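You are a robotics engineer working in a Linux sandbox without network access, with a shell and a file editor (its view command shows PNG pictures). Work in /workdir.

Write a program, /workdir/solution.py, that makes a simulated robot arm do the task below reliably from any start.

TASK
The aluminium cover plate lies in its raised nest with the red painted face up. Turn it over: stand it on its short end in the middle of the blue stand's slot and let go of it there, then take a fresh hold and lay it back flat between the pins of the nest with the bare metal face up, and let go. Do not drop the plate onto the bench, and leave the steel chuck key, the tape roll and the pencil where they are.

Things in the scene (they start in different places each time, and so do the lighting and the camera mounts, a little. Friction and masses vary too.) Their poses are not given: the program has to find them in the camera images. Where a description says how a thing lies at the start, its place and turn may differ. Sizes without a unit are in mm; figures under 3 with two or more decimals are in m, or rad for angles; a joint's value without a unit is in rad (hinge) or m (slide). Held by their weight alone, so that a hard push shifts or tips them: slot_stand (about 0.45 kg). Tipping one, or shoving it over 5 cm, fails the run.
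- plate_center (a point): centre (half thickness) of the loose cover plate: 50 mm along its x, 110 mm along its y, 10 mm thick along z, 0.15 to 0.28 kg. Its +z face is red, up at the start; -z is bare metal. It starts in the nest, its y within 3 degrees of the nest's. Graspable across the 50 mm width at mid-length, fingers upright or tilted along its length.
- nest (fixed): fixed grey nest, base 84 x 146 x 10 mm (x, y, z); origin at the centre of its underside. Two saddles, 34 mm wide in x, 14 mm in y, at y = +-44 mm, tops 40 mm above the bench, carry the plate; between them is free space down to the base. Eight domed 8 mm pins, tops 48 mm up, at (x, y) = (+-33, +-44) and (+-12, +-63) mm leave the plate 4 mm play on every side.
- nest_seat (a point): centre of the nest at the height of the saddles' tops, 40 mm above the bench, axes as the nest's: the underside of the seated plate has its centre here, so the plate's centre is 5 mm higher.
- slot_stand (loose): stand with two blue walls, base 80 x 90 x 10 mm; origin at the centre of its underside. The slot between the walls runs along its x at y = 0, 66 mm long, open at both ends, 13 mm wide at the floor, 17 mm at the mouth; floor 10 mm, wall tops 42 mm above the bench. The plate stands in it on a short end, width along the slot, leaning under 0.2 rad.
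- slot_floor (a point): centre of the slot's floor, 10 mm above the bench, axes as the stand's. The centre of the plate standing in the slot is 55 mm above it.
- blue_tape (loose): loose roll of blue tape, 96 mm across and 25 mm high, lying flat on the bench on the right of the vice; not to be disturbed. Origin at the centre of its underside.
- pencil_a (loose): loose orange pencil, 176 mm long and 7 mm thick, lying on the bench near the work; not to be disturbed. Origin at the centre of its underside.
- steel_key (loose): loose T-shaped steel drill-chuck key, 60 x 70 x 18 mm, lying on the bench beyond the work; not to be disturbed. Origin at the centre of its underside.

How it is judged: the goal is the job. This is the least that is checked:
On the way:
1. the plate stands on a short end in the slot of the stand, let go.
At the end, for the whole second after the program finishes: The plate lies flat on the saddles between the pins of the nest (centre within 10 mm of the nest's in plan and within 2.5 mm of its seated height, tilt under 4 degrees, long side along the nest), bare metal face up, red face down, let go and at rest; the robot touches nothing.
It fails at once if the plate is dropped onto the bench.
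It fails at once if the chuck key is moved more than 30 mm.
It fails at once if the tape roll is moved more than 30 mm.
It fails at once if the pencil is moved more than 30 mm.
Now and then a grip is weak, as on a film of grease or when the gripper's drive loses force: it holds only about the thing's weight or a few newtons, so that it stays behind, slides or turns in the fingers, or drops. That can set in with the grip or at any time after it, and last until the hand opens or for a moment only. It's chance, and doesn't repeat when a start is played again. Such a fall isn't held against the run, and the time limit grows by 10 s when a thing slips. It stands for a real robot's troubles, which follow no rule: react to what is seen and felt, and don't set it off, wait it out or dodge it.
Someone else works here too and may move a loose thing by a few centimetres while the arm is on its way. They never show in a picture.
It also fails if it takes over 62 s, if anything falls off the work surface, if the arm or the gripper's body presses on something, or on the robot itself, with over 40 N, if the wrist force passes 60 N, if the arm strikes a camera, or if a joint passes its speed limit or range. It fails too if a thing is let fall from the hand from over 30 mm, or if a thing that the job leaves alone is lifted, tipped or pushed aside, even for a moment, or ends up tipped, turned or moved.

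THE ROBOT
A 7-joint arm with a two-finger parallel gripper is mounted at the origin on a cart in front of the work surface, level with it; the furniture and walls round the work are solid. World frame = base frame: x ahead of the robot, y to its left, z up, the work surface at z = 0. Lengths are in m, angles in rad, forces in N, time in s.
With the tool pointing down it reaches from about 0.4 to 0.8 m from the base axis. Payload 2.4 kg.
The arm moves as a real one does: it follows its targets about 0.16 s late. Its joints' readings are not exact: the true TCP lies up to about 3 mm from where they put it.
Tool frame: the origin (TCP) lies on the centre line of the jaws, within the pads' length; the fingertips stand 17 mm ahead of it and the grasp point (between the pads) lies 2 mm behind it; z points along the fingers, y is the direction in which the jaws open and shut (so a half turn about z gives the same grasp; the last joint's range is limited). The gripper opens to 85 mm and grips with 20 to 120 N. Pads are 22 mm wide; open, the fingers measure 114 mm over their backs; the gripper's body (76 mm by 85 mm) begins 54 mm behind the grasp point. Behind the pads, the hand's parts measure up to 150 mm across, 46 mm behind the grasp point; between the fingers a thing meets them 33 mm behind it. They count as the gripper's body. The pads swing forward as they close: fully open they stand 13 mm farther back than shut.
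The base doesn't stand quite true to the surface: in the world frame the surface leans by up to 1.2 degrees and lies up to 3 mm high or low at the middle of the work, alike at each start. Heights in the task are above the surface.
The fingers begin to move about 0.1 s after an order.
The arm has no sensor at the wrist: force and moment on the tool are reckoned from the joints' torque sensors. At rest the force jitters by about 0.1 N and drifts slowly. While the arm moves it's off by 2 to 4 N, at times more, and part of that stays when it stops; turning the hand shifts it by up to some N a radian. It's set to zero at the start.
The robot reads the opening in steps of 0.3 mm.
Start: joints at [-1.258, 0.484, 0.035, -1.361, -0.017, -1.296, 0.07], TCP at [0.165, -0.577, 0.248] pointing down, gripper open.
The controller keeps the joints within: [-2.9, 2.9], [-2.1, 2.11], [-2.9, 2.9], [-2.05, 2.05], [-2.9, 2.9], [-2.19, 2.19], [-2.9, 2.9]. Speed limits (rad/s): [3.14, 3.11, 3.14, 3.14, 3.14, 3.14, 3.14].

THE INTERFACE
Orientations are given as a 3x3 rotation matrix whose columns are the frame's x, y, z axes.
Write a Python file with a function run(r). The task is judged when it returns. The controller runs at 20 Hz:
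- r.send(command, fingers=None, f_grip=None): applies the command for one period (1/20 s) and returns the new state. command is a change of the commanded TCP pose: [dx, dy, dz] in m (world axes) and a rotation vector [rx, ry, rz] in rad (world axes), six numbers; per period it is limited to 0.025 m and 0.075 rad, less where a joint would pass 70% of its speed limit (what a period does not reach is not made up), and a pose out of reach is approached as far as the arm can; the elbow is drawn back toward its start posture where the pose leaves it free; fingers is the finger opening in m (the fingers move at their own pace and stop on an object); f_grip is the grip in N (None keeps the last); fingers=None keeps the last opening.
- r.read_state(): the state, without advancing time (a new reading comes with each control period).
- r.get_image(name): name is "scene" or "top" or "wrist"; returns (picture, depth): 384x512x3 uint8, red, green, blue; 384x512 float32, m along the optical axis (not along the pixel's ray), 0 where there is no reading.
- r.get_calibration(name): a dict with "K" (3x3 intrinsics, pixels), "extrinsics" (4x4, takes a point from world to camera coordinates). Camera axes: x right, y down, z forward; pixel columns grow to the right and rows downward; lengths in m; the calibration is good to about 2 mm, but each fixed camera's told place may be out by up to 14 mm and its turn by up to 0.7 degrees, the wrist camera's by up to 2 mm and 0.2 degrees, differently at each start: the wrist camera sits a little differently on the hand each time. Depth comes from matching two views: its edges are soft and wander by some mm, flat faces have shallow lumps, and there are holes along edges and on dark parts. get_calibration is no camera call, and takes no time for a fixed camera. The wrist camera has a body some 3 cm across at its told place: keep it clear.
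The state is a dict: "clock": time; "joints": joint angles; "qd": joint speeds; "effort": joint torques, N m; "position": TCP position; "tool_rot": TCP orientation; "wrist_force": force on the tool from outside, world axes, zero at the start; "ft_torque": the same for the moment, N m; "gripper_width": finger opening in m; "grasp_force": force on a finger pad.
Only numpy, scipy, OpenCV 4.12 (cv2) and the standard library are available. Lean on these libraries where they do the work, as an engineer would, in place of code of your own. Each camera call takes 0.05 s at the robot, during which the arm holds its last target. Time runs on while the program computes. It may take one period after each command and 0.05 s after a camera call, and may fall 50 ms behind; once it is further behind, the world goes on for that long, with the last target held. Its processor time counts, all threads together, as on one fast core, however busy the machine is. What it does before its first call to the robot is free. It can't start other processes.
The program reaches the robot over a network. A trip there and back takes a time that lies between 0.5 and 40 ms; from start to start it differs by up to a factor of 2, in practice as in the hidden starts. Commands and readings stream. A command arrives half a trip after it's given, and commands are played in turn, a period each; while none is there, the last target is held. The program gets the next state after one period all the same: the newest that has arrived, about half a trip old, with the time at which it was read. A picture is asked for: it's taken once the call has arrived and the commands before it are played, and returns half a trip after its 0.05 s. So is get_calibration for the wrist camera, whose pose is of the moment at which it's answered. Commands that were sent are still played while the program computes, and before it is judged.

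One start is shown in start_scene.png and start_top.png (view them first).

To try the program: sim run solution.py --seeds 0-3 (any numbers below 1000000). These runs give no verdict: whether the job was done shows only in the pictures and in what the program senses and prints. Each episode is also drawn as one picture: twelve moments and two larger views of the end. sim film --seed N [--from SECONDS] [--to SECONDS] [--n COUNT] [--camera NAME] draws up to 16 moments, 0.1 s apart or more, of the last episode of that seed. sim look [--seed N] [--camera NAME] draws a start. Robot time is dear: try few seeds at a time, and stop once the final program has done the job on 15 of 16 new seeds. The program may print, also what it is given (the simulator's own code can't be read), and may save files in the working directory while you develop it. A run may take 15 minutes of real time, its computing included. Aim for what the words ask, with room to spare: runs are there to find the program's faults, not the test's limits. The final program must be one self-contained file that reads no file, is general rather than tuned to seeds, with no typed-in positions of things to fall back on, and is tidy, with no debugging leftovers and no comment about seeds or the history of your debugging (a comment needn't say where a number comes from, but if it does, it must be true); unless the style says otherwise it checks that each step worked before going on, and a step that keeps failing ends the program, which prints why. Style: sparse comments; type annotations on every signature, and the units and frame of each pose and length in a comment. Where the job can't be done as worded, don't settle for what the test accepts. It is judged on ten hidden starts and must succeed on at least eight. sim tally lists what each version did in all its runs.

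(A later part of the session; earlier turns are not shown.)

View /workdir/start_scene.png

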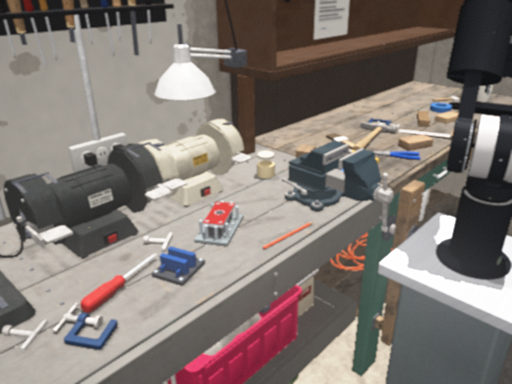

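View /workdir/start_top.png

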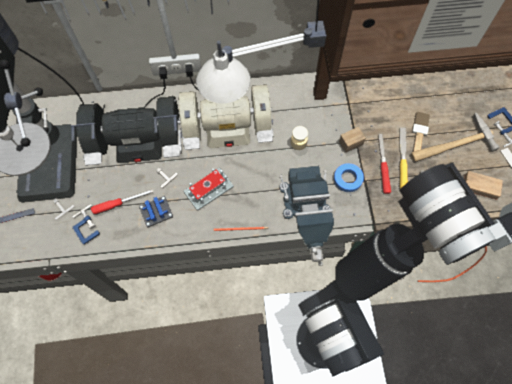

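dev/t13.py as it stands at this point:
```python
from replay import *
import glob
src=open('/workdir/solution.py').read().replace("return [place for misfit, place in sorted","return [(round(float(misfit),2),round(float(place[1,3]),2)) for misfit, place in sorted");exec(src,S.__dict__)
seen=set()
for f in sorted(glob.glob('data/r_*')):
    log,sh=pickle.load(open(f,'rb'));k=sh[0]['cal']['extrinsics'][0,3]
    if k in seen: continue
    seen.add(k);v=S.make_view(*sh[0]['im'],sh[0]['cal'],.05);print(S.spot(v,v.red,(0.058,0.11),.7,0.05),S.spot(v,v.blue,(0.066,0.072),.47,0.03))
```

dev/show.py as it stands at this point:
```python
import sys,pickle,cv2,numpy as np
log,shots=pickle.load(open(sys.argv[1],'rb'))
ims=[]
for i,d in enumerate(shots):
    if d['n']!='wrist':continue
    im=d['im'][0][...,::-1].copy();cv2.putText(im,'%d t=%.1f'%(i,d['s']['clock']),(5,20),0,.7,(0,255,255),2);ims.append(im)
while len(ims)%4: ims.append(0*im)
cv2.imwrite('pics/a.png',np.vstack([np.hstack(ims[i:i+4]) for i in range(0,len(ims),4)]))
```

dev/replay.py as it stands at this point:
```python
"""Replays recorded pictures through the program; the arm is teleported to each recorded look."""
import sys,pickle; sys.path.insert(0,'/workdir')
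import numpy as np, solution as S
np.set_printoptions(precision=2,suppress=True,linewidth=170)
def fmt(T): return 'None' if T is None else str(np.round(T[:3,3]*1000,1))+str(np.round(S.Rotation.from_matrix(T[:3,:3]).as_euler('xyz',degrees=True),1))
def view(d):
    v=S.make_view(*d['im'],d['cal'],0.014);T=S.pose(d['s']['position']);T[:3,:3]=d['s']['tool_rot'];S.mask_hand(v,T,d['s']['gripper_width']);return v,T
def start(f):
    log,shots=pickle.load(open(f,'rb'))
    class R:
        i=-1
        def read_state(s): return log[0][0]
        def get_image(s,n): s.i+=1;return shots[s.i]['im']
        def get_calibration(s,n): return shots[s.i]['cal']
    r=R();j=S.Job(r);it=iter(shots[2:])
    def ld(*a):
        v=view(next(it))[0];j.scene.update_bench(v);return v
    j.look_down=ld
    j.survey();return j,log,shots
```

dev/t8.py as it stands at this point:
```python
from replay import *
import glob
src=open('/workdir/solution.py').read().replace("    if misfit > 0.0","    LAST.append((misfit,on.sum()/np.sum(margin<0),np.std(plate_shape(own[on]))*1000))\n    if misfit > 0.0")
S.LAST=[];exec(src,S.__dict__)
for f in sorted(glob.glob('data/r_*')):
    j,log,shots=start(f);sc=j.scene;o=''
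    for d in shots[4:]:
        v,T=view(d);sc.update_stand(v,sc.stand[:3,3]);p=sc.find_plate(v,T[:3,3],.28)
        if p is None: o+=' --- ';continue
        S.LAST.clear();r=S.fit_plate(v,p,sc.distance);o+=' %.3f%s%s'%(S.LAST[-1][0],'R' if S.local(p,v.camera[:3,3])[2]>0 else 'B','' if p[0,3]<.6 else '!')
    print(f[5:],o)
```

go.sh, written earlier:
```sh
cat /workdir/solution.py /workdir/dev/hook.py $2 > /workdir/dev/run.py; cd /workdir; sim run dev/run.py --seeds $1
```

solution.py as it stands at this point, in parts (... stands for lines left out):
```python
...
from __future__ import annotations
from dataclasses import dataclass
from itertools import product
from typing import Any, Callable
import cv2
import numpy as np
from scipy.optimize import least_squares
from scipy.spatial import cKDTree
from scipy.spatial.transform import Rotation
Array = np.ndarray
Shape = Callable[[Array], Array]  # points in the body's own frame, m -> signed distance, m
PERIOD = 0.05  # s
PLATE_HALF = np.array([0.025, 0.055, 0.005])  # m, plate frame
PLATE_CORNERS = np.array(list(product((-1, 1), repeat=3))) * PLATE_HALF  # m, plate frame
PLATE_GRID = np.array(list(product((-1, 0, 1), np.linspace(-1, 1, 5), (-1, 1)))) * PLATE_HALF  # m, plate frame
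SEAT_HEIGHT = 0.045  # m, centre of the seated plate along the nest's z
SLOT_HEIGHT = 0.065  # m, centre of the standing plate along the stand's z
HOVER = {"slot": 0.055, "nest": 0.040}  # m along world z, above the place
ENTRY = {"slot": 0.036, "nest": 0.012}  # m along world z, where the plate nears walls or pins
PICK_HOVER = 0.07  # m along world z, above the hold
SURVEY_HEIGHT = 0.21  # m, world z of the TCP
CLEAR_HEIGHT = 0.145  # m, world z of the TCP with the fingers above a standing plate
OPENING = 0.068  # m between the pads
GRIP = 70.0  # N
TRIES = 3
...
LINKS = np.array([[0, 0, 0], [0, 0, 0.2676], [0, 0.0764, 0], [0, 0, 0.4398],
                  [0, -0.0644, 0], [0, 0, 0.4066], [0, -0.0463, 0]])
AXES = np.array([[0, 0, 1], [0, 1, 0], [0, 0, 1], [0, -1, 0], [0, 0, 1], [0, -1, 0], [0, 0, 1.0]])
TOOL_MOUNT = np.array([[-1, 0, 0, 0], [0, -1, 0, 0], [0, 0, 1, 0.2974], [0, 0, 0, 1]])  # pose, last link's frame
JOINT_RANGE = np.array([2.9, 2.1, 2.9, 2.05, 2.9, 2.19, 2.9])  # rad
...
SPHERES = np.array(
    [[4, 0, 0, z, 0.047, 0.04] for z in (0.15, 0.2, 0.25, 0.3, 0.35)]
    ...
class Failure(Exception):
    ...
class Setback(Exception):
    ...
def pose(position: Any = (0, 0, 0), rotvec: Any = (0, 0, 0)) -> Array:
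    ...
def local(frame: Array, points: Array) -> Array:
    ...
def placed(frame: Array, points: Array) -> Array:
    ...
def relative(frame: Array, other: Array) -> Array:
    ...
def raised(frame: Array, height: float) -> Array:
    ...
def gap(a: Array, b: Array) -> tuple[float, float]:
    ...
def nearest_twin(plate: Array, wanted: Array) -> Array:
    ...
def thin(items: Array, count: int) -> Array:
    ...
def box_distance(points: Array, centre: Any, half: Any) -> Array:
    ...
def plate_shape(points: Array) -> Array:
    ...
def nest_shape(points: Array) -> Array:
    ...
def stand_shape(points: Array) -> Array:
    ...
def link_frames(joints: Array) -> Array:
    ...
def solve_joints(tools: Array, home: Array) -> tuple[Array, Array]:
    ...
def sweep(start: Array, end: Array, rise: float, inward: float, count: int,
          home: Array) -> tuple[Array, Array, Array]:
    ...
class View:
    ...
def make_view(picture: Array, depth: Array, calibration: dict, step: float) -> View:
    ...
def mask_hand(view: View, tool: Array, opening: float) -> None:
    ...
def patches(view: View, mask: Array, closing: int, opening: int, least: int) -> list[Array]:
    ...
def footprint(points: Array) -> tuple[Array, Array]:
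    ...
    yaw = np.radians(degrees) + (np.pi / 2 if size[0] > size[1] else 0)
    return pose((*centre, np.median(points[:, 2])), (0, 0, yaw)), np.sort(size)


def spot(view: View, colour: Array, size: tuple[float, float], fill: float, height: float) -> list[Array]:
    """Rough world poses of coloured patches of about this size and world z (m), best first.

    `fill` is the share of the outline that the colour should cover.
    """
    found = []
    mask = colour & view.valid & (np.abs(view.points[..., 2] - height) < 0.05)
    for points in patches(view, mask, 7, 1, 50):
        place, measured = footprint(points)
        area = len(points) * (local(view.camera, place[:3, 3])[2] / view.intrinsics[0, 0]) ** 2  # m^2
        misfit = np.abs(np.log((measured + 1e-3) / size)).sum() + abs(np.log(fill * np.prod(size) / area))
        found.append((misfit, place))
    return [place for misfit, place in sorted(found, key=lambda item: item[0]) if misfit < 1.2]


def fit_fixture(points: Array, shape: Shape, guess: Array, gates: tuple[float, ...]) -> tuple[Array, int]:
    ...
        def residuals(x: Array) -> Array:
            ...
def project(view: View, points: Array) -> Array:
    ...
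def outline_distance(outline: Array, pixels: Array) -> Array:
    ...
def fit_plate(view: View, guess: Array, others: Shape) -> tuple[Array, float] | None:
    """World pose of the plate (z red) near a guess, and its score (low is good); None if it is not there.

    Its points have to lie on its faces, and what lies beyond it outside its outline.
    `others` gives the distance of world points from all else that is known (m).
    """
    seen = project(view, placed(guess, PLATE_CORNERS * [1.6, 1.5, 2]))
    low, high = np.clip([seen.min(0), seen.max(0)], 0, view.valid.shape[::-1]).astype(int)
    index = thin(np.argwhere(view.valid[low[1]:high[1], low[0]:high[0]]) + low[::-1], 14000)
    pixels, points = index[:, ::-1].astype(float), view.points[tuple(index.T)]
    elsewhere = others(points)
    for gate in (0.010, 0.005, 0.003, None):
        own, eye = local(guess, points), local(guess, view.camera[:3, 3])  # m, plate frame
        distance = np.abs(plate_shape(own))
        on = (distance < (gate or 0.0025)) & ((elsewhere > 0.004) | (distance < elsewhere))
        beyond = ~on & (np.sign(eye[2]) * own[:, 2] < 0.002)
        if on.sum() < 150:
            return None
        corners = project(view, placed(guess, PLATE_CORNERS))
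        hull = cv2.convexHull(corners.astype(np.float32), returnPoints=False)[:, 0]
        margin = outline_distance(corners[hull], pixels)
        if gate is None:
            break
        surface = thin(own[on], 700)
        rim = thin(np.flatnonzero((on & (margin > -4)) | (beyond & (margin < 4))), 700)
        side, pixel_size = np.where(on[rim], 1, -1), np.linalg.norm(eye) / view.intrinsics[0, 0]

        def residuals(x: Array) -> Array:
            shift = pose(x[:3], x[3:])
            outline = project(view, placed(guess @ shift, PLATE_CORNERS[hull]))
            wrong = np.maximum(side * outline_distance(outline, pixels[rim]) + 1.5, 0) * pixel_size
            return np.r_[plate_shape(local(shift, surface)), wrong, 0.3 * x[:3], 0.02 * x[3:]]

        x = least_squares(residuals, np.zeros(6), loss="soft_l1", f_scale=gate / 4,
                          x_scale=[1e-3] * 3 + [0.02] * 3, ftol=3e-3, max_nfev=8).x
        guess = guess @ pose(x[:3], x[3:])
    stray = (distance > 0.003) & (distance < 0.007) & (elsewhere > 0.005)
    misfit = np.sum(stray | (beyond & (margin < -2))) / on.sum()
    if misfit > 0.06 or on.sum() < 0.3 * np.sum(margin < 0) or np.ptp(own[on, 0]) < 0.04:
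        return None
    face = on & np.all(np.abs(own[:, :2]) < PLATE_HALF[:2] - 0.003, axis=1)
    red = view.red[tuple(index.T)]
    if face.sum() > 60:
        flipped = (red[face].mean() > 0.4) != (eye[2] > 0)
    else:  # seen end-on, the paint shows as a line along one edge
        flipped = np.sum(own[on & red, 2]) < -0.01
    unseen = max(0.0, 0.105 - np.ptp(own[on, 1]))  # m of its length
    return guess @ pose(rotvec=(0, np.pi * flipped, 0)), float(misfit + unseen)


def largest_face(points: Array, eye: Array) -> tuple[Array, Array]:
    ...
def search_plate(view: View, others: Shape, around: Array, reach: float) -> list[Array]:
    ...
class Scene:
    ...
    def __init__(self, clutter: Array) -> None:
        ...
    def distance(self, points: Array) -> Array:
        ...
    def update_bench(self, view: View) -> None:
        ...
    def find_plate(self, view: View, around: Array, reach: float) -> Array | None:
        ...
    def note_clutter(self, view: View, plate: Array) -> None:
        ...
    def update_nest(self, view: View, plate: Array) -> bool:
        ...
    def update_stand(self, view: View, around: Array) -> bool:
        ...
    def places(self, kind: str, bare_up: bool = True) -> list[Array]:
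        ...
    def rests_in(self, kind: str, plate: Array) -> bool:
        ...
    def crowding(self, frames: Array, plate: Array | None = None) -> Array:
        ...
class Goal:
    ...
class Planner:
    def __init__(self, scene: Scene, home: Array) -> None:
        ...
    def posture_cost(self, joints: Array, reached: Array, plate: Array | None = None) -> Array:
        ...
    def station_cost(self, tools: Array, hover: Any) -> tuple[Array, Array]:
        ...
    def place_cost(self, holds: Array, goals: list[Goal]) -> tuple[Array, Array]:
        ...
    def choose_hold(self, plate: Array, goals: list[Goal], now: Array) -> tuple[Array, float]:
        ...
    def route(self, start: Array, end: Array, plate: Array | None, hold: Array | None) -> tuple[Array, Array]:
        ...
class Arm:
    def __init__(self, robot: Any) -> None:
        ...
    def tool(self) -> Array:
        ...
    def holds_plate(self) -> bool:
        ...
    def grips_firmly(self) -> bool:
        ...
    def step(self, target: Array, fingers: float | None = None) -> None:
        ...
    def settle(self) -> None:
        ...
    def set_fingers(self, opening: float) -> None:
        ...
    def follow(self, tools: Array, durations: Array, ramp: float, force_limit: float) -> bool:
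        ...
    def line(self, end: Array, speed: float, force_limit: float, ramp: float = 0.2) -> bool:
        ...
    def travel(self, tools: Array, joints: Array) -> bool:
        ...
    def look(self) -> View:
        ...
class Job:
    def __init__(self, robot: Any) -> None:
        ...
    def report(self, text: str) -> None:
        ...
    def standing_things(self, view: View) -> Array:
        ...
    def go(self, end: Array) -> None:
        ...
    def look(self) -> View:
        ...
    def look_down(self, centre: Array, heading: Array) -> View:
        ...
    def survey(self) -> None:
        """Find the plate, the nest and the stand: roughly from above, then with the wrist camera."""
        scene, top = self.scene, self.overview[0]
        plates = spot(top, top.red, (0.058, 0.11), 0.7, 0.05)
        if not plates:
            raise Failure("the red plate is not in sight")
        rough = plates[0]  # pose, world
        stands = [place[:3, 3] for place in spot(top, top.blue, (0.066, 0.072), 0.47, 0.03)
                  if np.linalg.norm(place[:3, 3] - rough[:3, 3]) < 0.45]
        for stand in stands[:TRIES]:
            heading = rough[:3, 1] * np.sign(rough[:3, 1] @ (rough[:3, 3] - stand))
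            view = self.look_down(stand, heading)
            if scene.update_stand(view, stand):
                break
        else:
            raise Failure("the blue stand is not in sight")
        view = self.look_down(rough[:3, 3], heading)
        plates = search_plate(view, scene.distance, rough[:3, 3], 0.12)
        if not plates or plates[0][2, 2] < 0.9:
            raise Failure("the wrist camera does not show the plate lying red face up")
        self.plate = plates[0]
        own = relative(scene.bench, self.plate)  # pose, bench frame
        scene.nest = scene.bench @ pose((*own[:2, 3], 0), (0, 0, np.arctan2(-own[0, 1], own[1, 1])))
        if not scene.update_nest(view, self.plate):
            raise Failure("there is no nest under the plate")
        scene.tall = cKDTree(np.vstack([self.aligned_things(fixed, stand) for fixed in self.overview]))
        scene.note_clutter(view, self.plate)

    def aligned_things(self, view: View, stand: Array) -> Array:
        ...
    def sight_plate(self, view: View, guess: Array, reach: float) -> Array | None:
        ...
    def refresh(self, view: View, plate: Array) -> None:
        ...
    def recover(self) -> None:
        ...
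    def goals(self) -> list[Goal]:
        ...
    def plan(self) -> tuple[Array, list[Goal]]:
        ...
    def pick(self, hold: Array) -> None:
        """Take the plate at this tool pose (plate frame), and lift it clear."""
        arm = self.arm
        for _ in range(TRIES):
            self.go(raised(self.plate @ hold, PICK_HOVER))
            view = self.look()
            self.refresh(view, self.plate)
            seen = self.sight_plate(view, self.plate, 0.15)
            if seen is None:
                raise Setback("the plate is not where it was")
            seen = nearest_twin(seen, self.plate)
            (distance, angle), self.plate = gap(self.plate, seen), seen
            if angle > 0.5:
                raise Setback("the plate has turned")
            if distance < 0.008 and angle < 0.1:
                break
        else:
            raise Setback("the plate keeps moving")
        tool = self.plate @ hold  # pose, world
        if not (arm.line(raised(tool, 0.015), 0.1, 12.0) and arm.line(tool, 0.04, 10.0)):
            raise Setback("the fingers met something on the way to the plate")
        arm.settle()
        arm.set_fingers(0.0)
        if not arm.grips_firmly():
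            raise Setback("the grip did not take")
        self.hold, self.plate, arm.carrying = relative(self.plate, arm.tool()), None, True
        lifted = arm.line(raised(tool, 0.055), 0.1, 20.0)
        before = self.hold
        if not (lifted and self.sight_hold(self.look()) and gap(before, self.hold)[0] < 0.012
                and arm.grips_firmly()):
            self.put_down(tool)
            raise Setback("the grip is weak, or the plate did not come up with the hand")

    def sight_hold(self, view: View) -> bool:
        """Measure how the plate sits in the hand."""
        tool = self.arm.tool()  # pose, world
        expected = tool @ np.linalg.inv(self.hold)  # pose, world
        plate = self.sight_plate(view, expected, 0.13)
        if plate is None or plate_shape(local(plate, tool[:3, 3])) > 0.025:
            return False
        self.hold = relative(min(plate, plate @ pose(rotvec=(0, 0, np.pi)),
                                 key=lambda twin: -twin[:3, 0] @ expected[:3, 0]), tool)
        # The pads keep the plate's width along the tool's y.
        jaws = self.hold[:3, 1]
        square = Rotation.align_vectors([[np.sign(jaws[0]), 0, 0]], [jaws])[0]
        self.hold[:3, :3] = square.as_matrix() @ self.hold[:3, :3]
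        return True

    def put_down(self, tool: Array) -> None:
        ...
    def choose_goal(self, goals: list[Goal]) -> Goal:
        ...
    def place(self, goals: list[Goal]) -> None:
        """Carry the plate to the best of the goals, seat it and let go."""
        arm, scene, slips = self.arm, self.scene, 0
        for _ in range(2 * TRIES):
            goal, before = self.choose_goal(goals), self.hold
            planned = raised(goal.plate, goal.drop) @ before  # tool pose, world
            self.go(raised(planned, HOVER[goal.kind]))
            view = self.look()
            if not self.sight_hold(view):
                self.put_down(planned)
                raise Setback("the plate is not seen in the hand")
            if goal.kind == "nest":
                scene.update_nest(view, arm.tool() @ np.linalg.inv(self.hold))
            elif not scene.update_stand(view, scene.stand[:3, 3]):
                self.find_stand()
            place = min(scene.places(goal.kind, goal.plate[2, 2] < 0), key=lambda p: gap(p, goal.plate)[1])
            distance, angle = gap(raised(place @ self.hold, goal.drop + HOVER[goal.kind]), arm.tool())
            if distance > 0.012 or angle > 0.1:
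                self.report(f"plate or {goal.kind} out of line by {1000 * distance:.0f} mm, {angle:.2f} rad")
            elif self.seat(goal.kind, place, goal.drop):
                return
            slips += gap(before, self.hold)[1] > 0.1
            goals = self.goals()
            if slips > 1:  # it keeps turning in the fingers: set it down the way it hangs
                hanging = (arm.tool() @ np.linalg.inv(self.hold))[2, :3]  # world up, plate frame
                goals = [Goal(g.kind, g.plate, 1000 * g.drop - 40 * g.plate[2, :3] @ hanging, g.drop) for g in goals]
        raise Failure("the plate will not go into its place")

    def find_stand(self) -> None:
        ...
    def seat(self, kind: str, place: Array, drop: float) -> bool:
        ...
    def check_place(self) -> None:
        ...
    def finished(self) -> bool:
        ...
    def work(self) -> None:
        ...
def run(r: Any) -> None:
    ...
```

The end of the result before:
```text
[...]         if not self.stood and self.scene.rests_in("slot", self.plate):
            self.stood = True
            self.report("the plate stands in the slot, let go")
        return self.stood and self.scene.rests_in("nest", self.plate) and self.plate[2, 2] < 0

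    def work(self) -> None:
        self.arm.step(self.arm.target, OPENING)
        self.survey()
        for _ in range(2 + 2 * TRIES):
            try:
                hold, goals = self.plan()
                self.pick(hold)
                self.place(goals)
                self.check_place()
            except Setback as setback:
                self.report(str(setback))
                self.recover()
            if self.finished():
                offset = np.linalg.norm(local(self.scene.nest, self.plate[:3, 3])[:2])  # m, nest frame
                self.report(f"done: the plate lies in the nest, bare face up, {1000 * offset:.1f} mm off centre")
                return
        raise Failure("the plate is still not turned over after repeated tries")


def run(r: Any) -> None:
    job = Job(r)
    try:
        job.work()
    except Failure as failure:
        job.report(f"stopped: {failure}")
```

```bash
cd /workdir; python3 - <<'E'
s=open('solution.py').read()
def rep(a,b,n=1):
    global s
    assert s.count(a)==n,a
    s=s.replace(a,b)
rep("+ abs(np.log(fill * np.prod(size) / area))","+ max(0, np.log(fill * np.prod(size) / area))")
rep("`fill` is the share of the outline that the colour should cover.","`fill` is the least share of the outline that the colour should cover.")
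rep("0.47, 0.03","0.6, 0.03")
rep('''                goals = [Goal(g.kind, g.plate, 1000 * g.drop - 40 * g.plate[2, :3] @ hanging, g.drop) for g in goals]
''','''                for option in goals:
                    option.cost = 1000 * option.drop - 40 * option.plate[2, :3] @ hanging
''')
open('solution.py','w').write(s)
E
sed -i 's/,.47,/,.6,/' dev/t13.py; python3 dev/t13.py; sim run solution.py --seeds 100-107
```

```text
[(0.07, 0.51), (1.14, 0.66)] [(0.3, 0.31), (0.7, -0.15), (0.83, 0.72)]
[(0.24, 0.21), (0.88, 0.64)] [(0.28, 0.42), (0.7, 0.7), (0.76, -0.17)]
[(0.12, 0.4), (0.93, 0.63)] [(0.37, 0.24), (0.69, -0.16), (0.85, 0.7)]
[(0.16, 0.27), (1.09, 0.64)] [(0.3, 0.42), (0.69, -0.16), (0.73, 0.7)]
[(0.12, 0.45), (1.04, 0.63)] [(0.3, 0.24), (0.72, 0.69), (0.74, -0.16)]
[(0.15, 0.21), (1.18, 0.64)] [(0.19, 0.47), (0.67, -0.16), (0.74, 0.71)]
[(0.05, 0.24), (1.13, 0.64)] [(0.41, 0.44), (0.69, -0.15), (0.77, 0.7)]
[(0.2, 0.46), (0.99, 0.64)] [(0.3, 0.26), (0.63, 0.71), (0.72, -0.16), (0.86, -0.74)]
[(0.23, 0.26), (1.1, 0.63)] [(0.35, 0.39), (0.66, -0.17), (0.93, 0.7)]
[(0.19, 0.44), (0.9, 0.64)] [(0.18, 0.29), (0.72, -0.19), (0.75, 0.71)]
[(0.16, 0.28), (1.03, 0.64)] [(0.33, 0.48), (0.78, -0.17), (1.02, -0.74)]
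[(0.1, 0.27), (0.95, 0.64)] [(0.14, 0.48), (0.69, -0.15), (0.71, 0.7)]
[(0.12, 0.44), (1.05, 0.65)] [(0.31, 0.25), (0.71, -0.17), (0.8, 0.71)]
[(0.11, 0.41), (1.04, 0.64)] [(0.4, 0.23), (0.72, -0.14), (0.98, 0.71)]
[(0.24, 0.4), (0.92, 0.66)] [(0.3, 0.24), (0.73, -0.12), (0.81, 0.72)]
seed 100: ran (30.25 s, 0.68 s of it while the program computed)
  peaks (forces smoothed over 0.04 s; joint_speed as a share of its limit): {'wrist_N': 6.62, 'joint_speed': 0.4}
  printed:
     17.1 s  the plate stands in the slot, let go
     28.9 s  done: the plate lies in the nest, bare face up, 1.0 mm off centre
seed 101: ran (30.47 s, 0.79 s of it while the program computed)
  peaks (forces smoothed over 0.04 s; joint_speed as a share of its limit): {'wrist_N': 7.34, 'joint_speed': 0.42}
  printed:
     15.8 s  the plate stands in the slot, let go
     18.2 s  the plate has turned
     29.1 s  done: the plate lies in the nest, bare face up, 1.1 mm off centre
seed 102: ran (38.18 s, 1.03 s of it while the program computed)
  peaks (forces smoothed over 0.04 s; joint_speed as a share of its limit): {'wrist_N': 9.64, 'joint_speed': 0.43}; upsets: ['slot_stand was moved 26 mm at 3.1 s']
  printed:
     13.0 s  the grip is weak, or the plate did not come up with the hand
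     25.5 s  the plate stands in the slot, let go
     36.8 s  done: the plate lies in the nest, bare face up, 0.8 mm off centre
seed 103: ran (28.67 s, 0.58 s of it while the program computed)
  peaks (forces smoothed over 0.04 s; joint_speed as a share of its limit): {'wrist_N': 6.25, 'joint_speed': 0.45}; upsets: ['slot_stand was moved 18 mm at 2.6 s']
  printed:
     15.8 s  the plate stands in the slot, let go
     27.3 s  done: the plate lies in the nest, bare face up, 0.7 mm off centre
seed 104: ran (29.57 s, 0.59 s of it while the program computed)
  peaks (forces smoothed over 0.04 s; joint_speed as a share of its limit): {'wrist_N': 6.01, 'joint_speed': 0.44}
  printed:
     16.8 s  the plate stands in the slot, let go
     28.2 s  done: the plate lies in the nest, bare face up, 1.1 mm off centre
seed 105: ran (29.8 s, 0.68 s of it while the program computed)
  peaks (forces smoothed over 0.04 s; joint_speed as a share of its limit): {'wrist_N': 7.44, 'joint_speed': 0.4}; upsets: ['slot_stand was moved 29 mm at 3.4 s']
  printed:
     16.9 s  the plate stands in the slot, let go
     28.4 s  done: the plate lies in the nest, bare face up, 1.4 mm off centre
seed 106: ran (28.77 s, 0.56 s of it while the program computed)
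  peaks (forces smoothed over 0.04 s; joint_speed as a share of its limit): {'wrist_N': 9.36, 'joint_speed': 0.47}
  printed:
     15.9 s  the plate stands in the slot, let go
     27.4 s  done: the plate lies in the nest, bare face up, 0.1 mm off centre
seed 107: ran (30.11 s, 0.74 s of it while the program computed)
  peaks (forces smoothed over 0.04 s; joint_speed as a share of its limit): {'wrist_N': 6.55, 'joint_speed': 0.42}
  printed:
     17.3 s  the plate stands in the slot, let go
     28.8 s  done: the plate lies in the nest, bare face up, 0.3 mm off centre
seed 100 drawn, picture: /workdir/pics/film_35_100.png
seed 101 drawn, picture: /workdir/pics/film_35_101.png
seed 102 drawn, picture: /workdir/pics/film_35_102.png
seed 103 drawn, picture: /workdir/pics/film_35_103.png
seed 104 drawn, picture: /workdir/pics/film_35_104.png
seed 105 drawn, picture: /workdir/pics/film_35_105.png
seed 106 drawn, picture: /workdir/pics/film_35_106.png
seed 107 drawn, picture: /workdir/pics/film_35_107.png
8 run
```

```bash
cd /workdir; sim film --seed 102 --from 8.5 --to 14 --n 12 --camera wrist; sh dev/go.sh 101
```

```text
picture: /workdir/pics/part_0_102.png
seed 101: ran (28.5 s, 0.47 s of it while the program computed)
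  peaks (forces smoothed over 0.04 s; joint_speed as a share of its limit): {'wrist_N': 7.77, 'joint_speed': 0.42}
  printed:
          14.3 seat slot True [-0.5  1.  66. ][ -90.1    0.  -179.9] at [571.6 203.5   1.6][  -0.8    0.2 -165. ]
          15.8 finished slot True [-1.2  0.7 65.7][-89.8   0.4 179.8] at [571.5 203.7   1.2][  -0.8    0.2 -164.6]
     15.7 s  the plate stands in the slot, let go
          25.7 seat nest True [ 0.1 -0.3 45.2][179.9  -0.    0. ] at [496.  393.3   4.5][ 0.8 -0.2 20.9]
          27.1 finished nest True [ 0.2 -0.2 44.8][-179.5    0.4    0.1] at [495.8 393.4   4.3][ 0.8 -0.2 21. ]
     27.1 s  done: the plate lies in the nest, bare face up, 0.3 mm off centre
    /workdir/data/r_220480399.pkl
seed 101 drawn, picture: /workdir/pics/film_36_101.png
1 run
```

View /workdir/pics/part_0_102.png

```bash
cd /workdir; python3 dev/show.py data/r_220480399.pkl
cat > dev/t14.py <<'E'
from replay import *
import glob
src=open('/workdir/solution.py').read().replace("    unseen = max","    LAST.append((int(face.sum()),round(float(red[face].mean()),2),round(float(eye[2]*1e3)),int((on&red).sum()),round(float(np.sum(own[on&red,2])),3),int((face&(own[:,2]*eye[2]>0.003)).sum())))\n    unseen = max")
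S.LAST=[];exec(src,S.__dict__)
for f in sorted(glob.glob('data/r_*')):
    j,log,shots=start(f);sc=j.scene;p=None
    for k,d in enumerate(shots[4:]):
        if d['s']['gripper_width']<.06: p=None;continue
        v,T=view(d);sc.update_bench(v);sc.update_stand(v,sc.stand[:3,3])
        if p is not None:
            S.LAST.clear();r=S.fit_plate(v,p,sc.distance);print(f,S.LAST,r and round(S.gap(p,r[0])[1],2),end=' ')
            v,T=view(shots[5+k]);S.LAST.clear();sc.find_plate(v,T[:3,3],.13);print(S.LAST);break
        p=sc.find_plate(v,T[:3,3],.15)
        if p is not None and not sc.rests_in('slot',p): p=None
E
python3 dev/t14.py
```

View /workdir/pics/a.png

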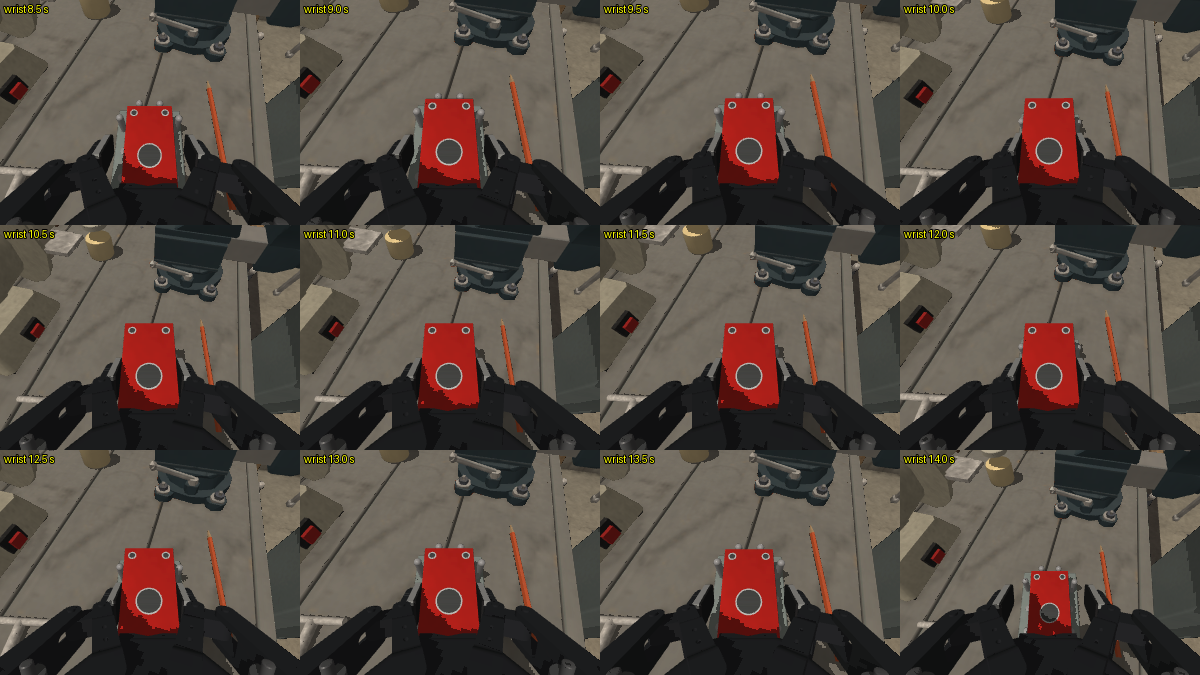

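```text
data/r_218907644.pkl [(1596, 0.01, -37, 136, 0.516, 0)] 0.01 [(1338, 0.0, 36, 90, -0.335, 0)]
data/r_218909267.pkl [(1576, 0.01, -38, 89, 0.378, 0)] 0.01 [(1283, 0.0, 36, 86, -0.334, 0)]
data/r_219004744.pkl [(1685, 0.01, -36, 108, 0.415, 0)] 0.01 [(1159, 0.0, 36, 76, -0.297, 0), (1524, 0.0, 36, 99, -0.383, 0)]
data/r_219015140.pkl [(1731, 0.0, -41, 112, 0.411, 0)] 0.01 [(1341, 0.0, 36, 84, -0.328, 0)]
data/r_219016274.pkl [(1611, 0.01, -36, 125, 0.502, 0)] 0.01 [(1144, 0.0, 36, 83, -0.326, 0), (1558, 0.0, 36, 111, -0.432, 0)]
data/r_219021123.pkl [(1639, 0.0, -41, 92, 0.325, 0)] 0.01 [(1340, 0.0, 35, 96, -0.36, 0)]
data/r_219067465.pkl [(1566, 0.01, -37, 97, 0.381, 0)] 0.01 [(1315, 0.0, 37, 77, -0.313, 0)]
data/r_219076003.pkl [(2845, 0.0, -60, 56, 0.239, 0)] 0.01 [(2854, 0.0, 61, 58, -0.222, 0)]
data/r_219461155.pkl [(2303, 0.01, -50, 114, 0.45, 0)] 0.01 [(1824, 0.0, 49, 76, -0.298, 0)]
data/r_219502974.pkl [(462, 0.02, -25, 105, 0.385, 0)] 0.02 [(919, 0.01, -22, 163, 0.642, 0)]
data/r_219795656.pkl [(1889, 0.01, -39, 71, 0.279, 0)] 0.01 [(1514, 0.01, 36, 115, -0.431, 0), (1515, 0.01, 36, 115, -0.431, 0)]
data/r_219853147.pkl [(1567, 0.0, -39, 102, 0.37, 0)] 0.02 [(1308, 0.0, 36, 86, -0.331, 0)]
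data/r_219965781.pkl [(1545, 0.01, -39, 133, 0.516, 0)] 0.01 [(1386, 0.0, 36, 95, -0.365, 0)]
data/r_220003508.pkl [(1653, 0.01, -36, 100, 0.394, 0)] 0.01 [(1340, 0.0, 36, 85, -0.342, 0)]
data/r_220062463.pkl [(1623, 0.01, -40, 85, 0.348, 0)] 0.01 [(1322, 0.0, 35, 95, -0.382, 0)]
data/r_220139222.pkl [(1648, 0.01, -36, 127, 0.506, 0)] 0.01 [(1387, 0.01, 36, 104, -0.422, 0)]
data/r_220186445.pkl [(1499, 0.02, -34, 154, 0.621, 0)] 0.01 [(1412, 0.0, 36, 88, -0.336, 0)]
data/r_220480399.pkl [(71, 0.14, -14, 144, 0.531, 0)] 0.02 [(18, 1.0, -8, 259, 1.009, 0)]
```

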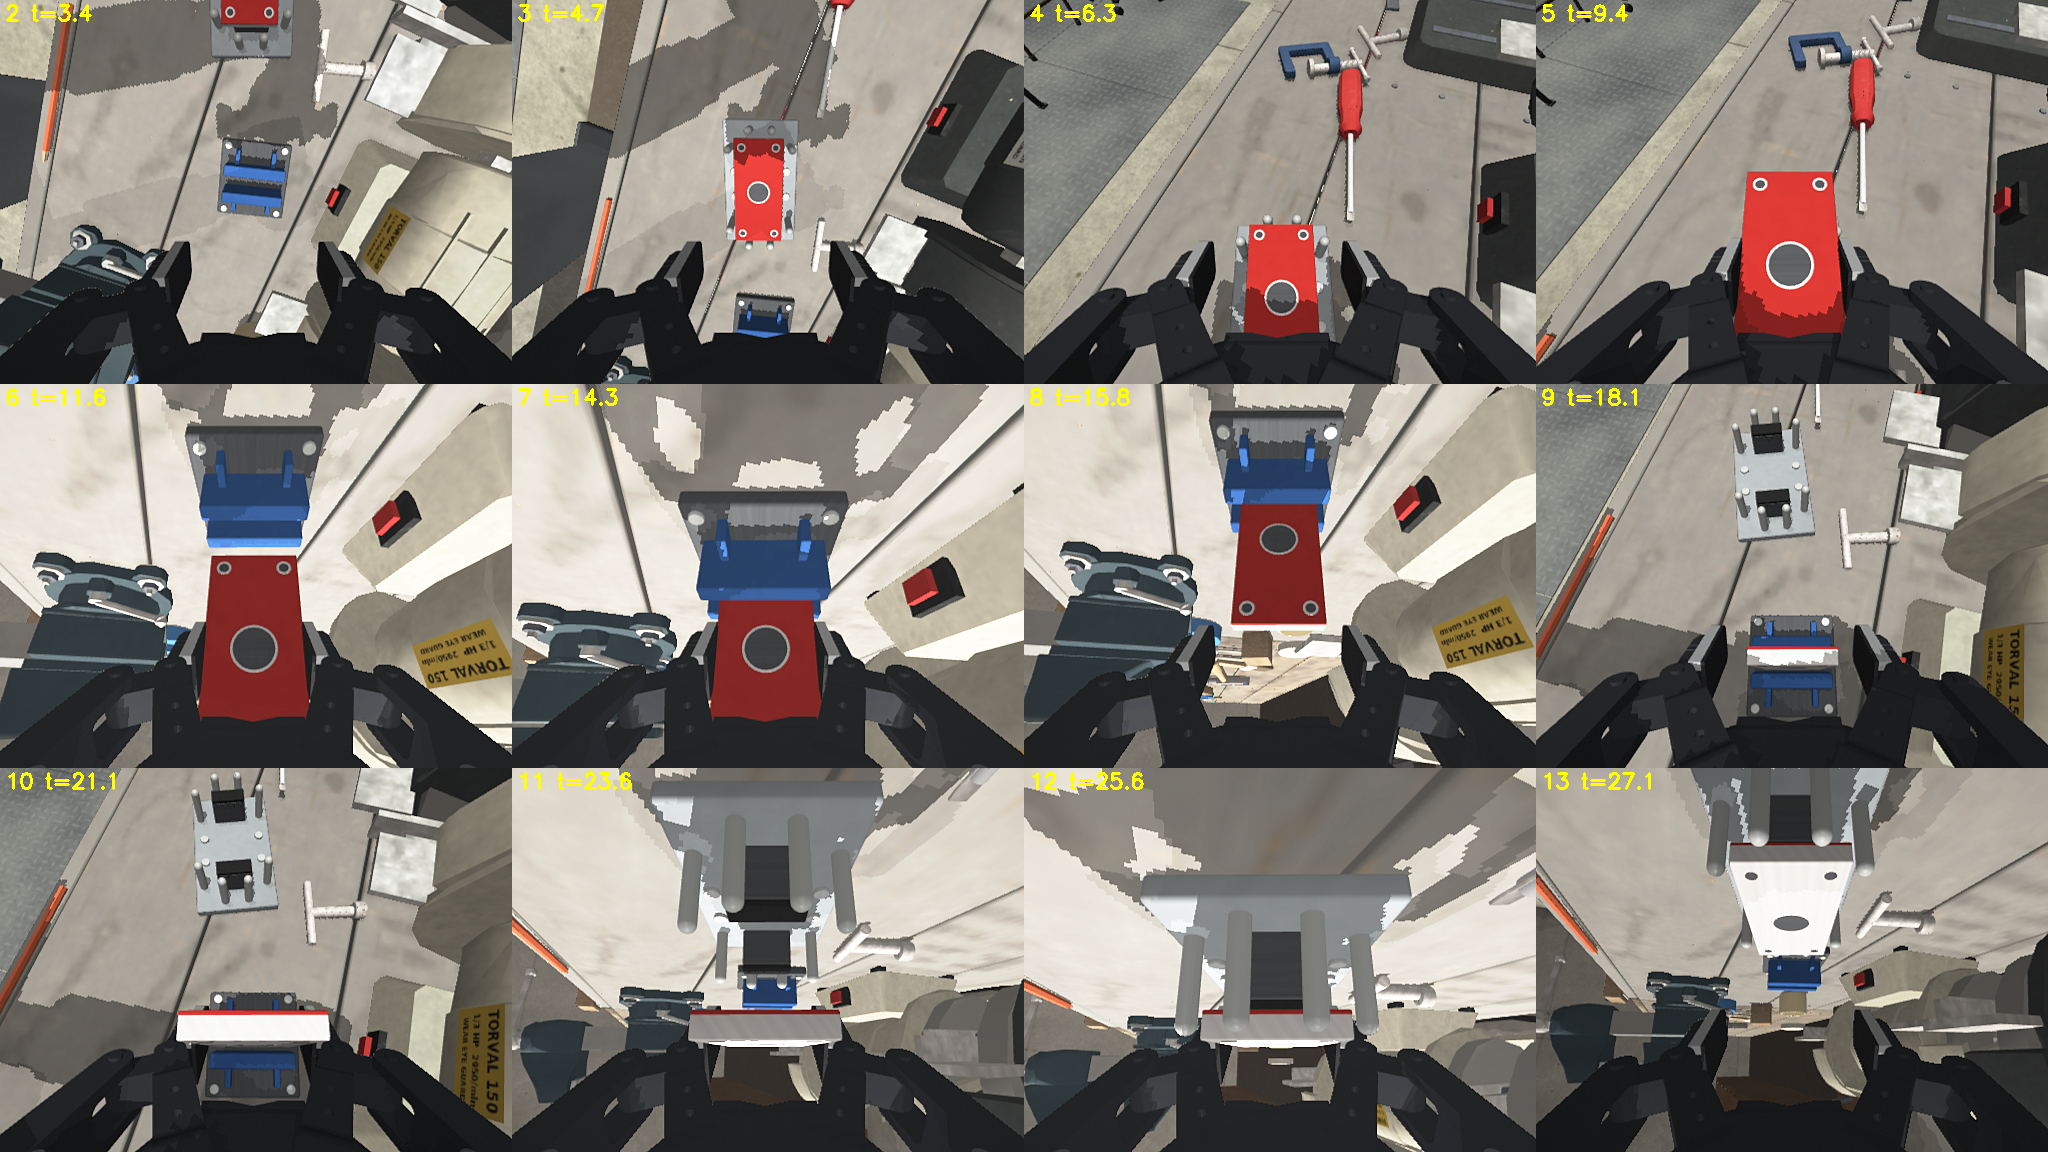

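```bash
cd /workdir; python3 - <<'E'
s=open('solution.py').read()
def rep(a,b,n=1):
    global s
    assert s.count(a)==n,a
    s=s.replace(a,b)
def between(a,b,new):
    global s
    i=s.index(a);j=s.index(b,i);s=s[:i]+new+s[j:]
between("    if face.sum() > 60:","    unseen = max",'''    # Seen end-on, the paint still shows as a line along one edge.
    flipped = np.sum(own[on & red, 2]) < 0.3 * np.sum(own[face & ~red, 2])
''')
between("        lifted = arm.line(raised(tool, 0.055)","    def sight_hold",'''        before = self.hold
        came_up = (arm.line(raised(tool, HOVER["slot"]), 0.1, 20.0) and self.sight_hold(self.look())
                   and gap(before, self.hold)[0] < 0.012)
        force = arm.state["grasp_force"]
        if not (came_up and arm.grips_firmly()):
            self.put_down(tool)
            raise Setback(f"the grip is weak: {force:.0f} N" if came_up else "the plate did not come up")

''')
open('solution.py','w').write(s)
E
python3 dev/t8.py | sed 's/0\.0[0-9]*//g'; sim run solution.py --seeds 200-207
```

```text
r_218907644.pkl  R R R ---  R B B B B B
r_218909267.pkl  R R R R R B B B B B
r_219004744.pkl  R R R R R B B
r_219015140.pkl  R R R R R B B B B B
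r_219016274.pkl  R R R R R B B B B B
r_219021123.pkl  R R R R R B B B B B
r_219067465.pkl  R R R R R B B B B B
r_219076003.pkl  R R R R R B B B B B
r_219414478.pkl  R R ---  R R ---  R R R R --- 
r_219461155.pkl  R R R R R R B B B B B B B B B B
r_219502974.pkl  R R R R R R R ---  R B B B ---  B
r_219795656.pkl  R R ---  R R R R R ---  R B B B B B B
r_219853147.pkl  R R R R R R R R R R R B B B B B
r_219965781.pkl  R R R R R B B B B B B
r_220003508.pkl  R R R R R R B B B B B
r_220062463.pkl  R R R R R B B B B ---  B B B B
r_220139222.pkl  R R R R R B B R R R R R R R R R R R R B B B B B
r_220186445.pkl  R R R R R R R ---  R B B B B B
r_220480399.pkl  R R R R R B B B ---  B
seed 200: ran (45.77 s, 1.08 s of it while the program computed)
  peaks (forces smoothed over 0.04 s; joint_speed as a share of its limit): {'wrist_N': 10.25, 'joint_speed': 0.43}
  printed:
     13.0 s  the grip is weak: 41 N
     25.4 s  the plate stands in the slot, let go
     33.2 s  the grip is weak: 40 N
     44.4 s  done: the plate lies in the nest, bare face up, 1.1 mm off centre
seed 201: ran (30.36 s, 0.68 s of it while the program computed)
  peaks (forces smoothed over 0.04 s; joint_speed as a share of its limit): {'wrist_N': 8.35, 'joint_speed': 0.45}
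  printed:
     17.3 s  the plate stands in the slot, let go
     29.0 s  done: the plate lies in the nest, bare face up, 0.3 mm off centre
seed 202: ran (29.49 s, 0.67 s of it while the program computed)
  peaks (forces smoothed over 0.04 s; joint_speed as a share of its limit): {'wrist_N': 7.25, 'joint_speed': 0.42}
  printed:
     16.6 s  the plate stands in the slot, let go
     28.1 s  done: the plate lies in the nest, bare face up, 0.7 mm off centre
seed 203: ran (31.23 s, 0.7 s of it while the program computed)
  peaks (forces smoothed over 0.04 s; joint_speed as a share of its limit): {'wrist_N': 7.27, 'joint_speed': 0.42}; upsets: ['slot_stand was moved 23 mm at 11.3 s']
  printed:
     13.1 s  plate or slot out of line by 24 mm, 0.00 rad
     18.3 s  the plate stands in the slot, let go
     29.9 s  done: the plate lies in the nest, bare face up, 0.9 mm off centre
seed 204: ran (29.54 s, 0.51 s of it while the program computed)
  peaks (forces smoothed over 0.04 s; joint_speed as a share of its limit): {'wrist_N': 7.45, 'joint_speed': 0.45}
  printed:
     17.0 s  the plate stands in the slot, let go
     28.2 s  done: the plate lies in the nest, bare face up, 0.3 mm off centre
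seed 205: ran (30.93 s, 0.65 s of it while the program computed)
  peaks (forces smoothed over 0.04 s; joint_speed as a share of its limit): {'wrist_N': 6.94, 'joint_speed': 0.45}; upsets: ['slot_stand was moved 21 mm at 3.2 s']
  printed:
     17.4 s  the plate stands in the slot, let go
     29.6 s  done: the plate lies in the nest, bare face up, 0.4 mm off centre
seed 206: ran (30.82 s, 0.8 s of it while the program computed)
  peaks (forces smoothed over 0.04 s; joint_speed as a share of its limit): {'wrist_N': 7.15, 'joint_speed': 0.4}; upsets: ['slot_stand was moved 22 mm at 11.2 s']
  printed:
     13.0 s  plate or slot out of line by 24 mm, 0.01 rad
     18.1 s  the plate stands in the slot, let go
     29.5 s  done: the plate lies in the nest, bare face up, 1.4 mm off centre
seed 207: ran (30.27 s, 0.75 s of it while the program computed)
  peaks (forces smoothed over 0.04 s; joint_speed as a share of its limit): {'wrist_N': 7.37, 'joint_speed': 0.43}; upsets: ['slot_stand was moved 16 mm at 3.0 s']
  printed:
     17.5 s  the plate stands in the slot, let go
     28.9 s  done: the plate lies in the nest, bare face up, 0.7 mm off centre
seed 200 drawn, picture: /workdir/pics/film_44_200.png
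seed 201 drawn, picture: /workdir/pics/film_44_201.png
seed 202 drawn, picture: /workdir/pics/film_44_202.png
seed 203 drawn, picture: /workdir/pics/film_44_203.png
seed 204 drawn, picture: /workdir/pics/film_44_204.png
seed 205 drawn, picture: /workdir/pics/film_44_205.png
seed 206 drawn, picture: /workdir/pics/film_44_206.png
seed 207 drawn, picture: /workdir/pics/film_44_207.png
8 run
```

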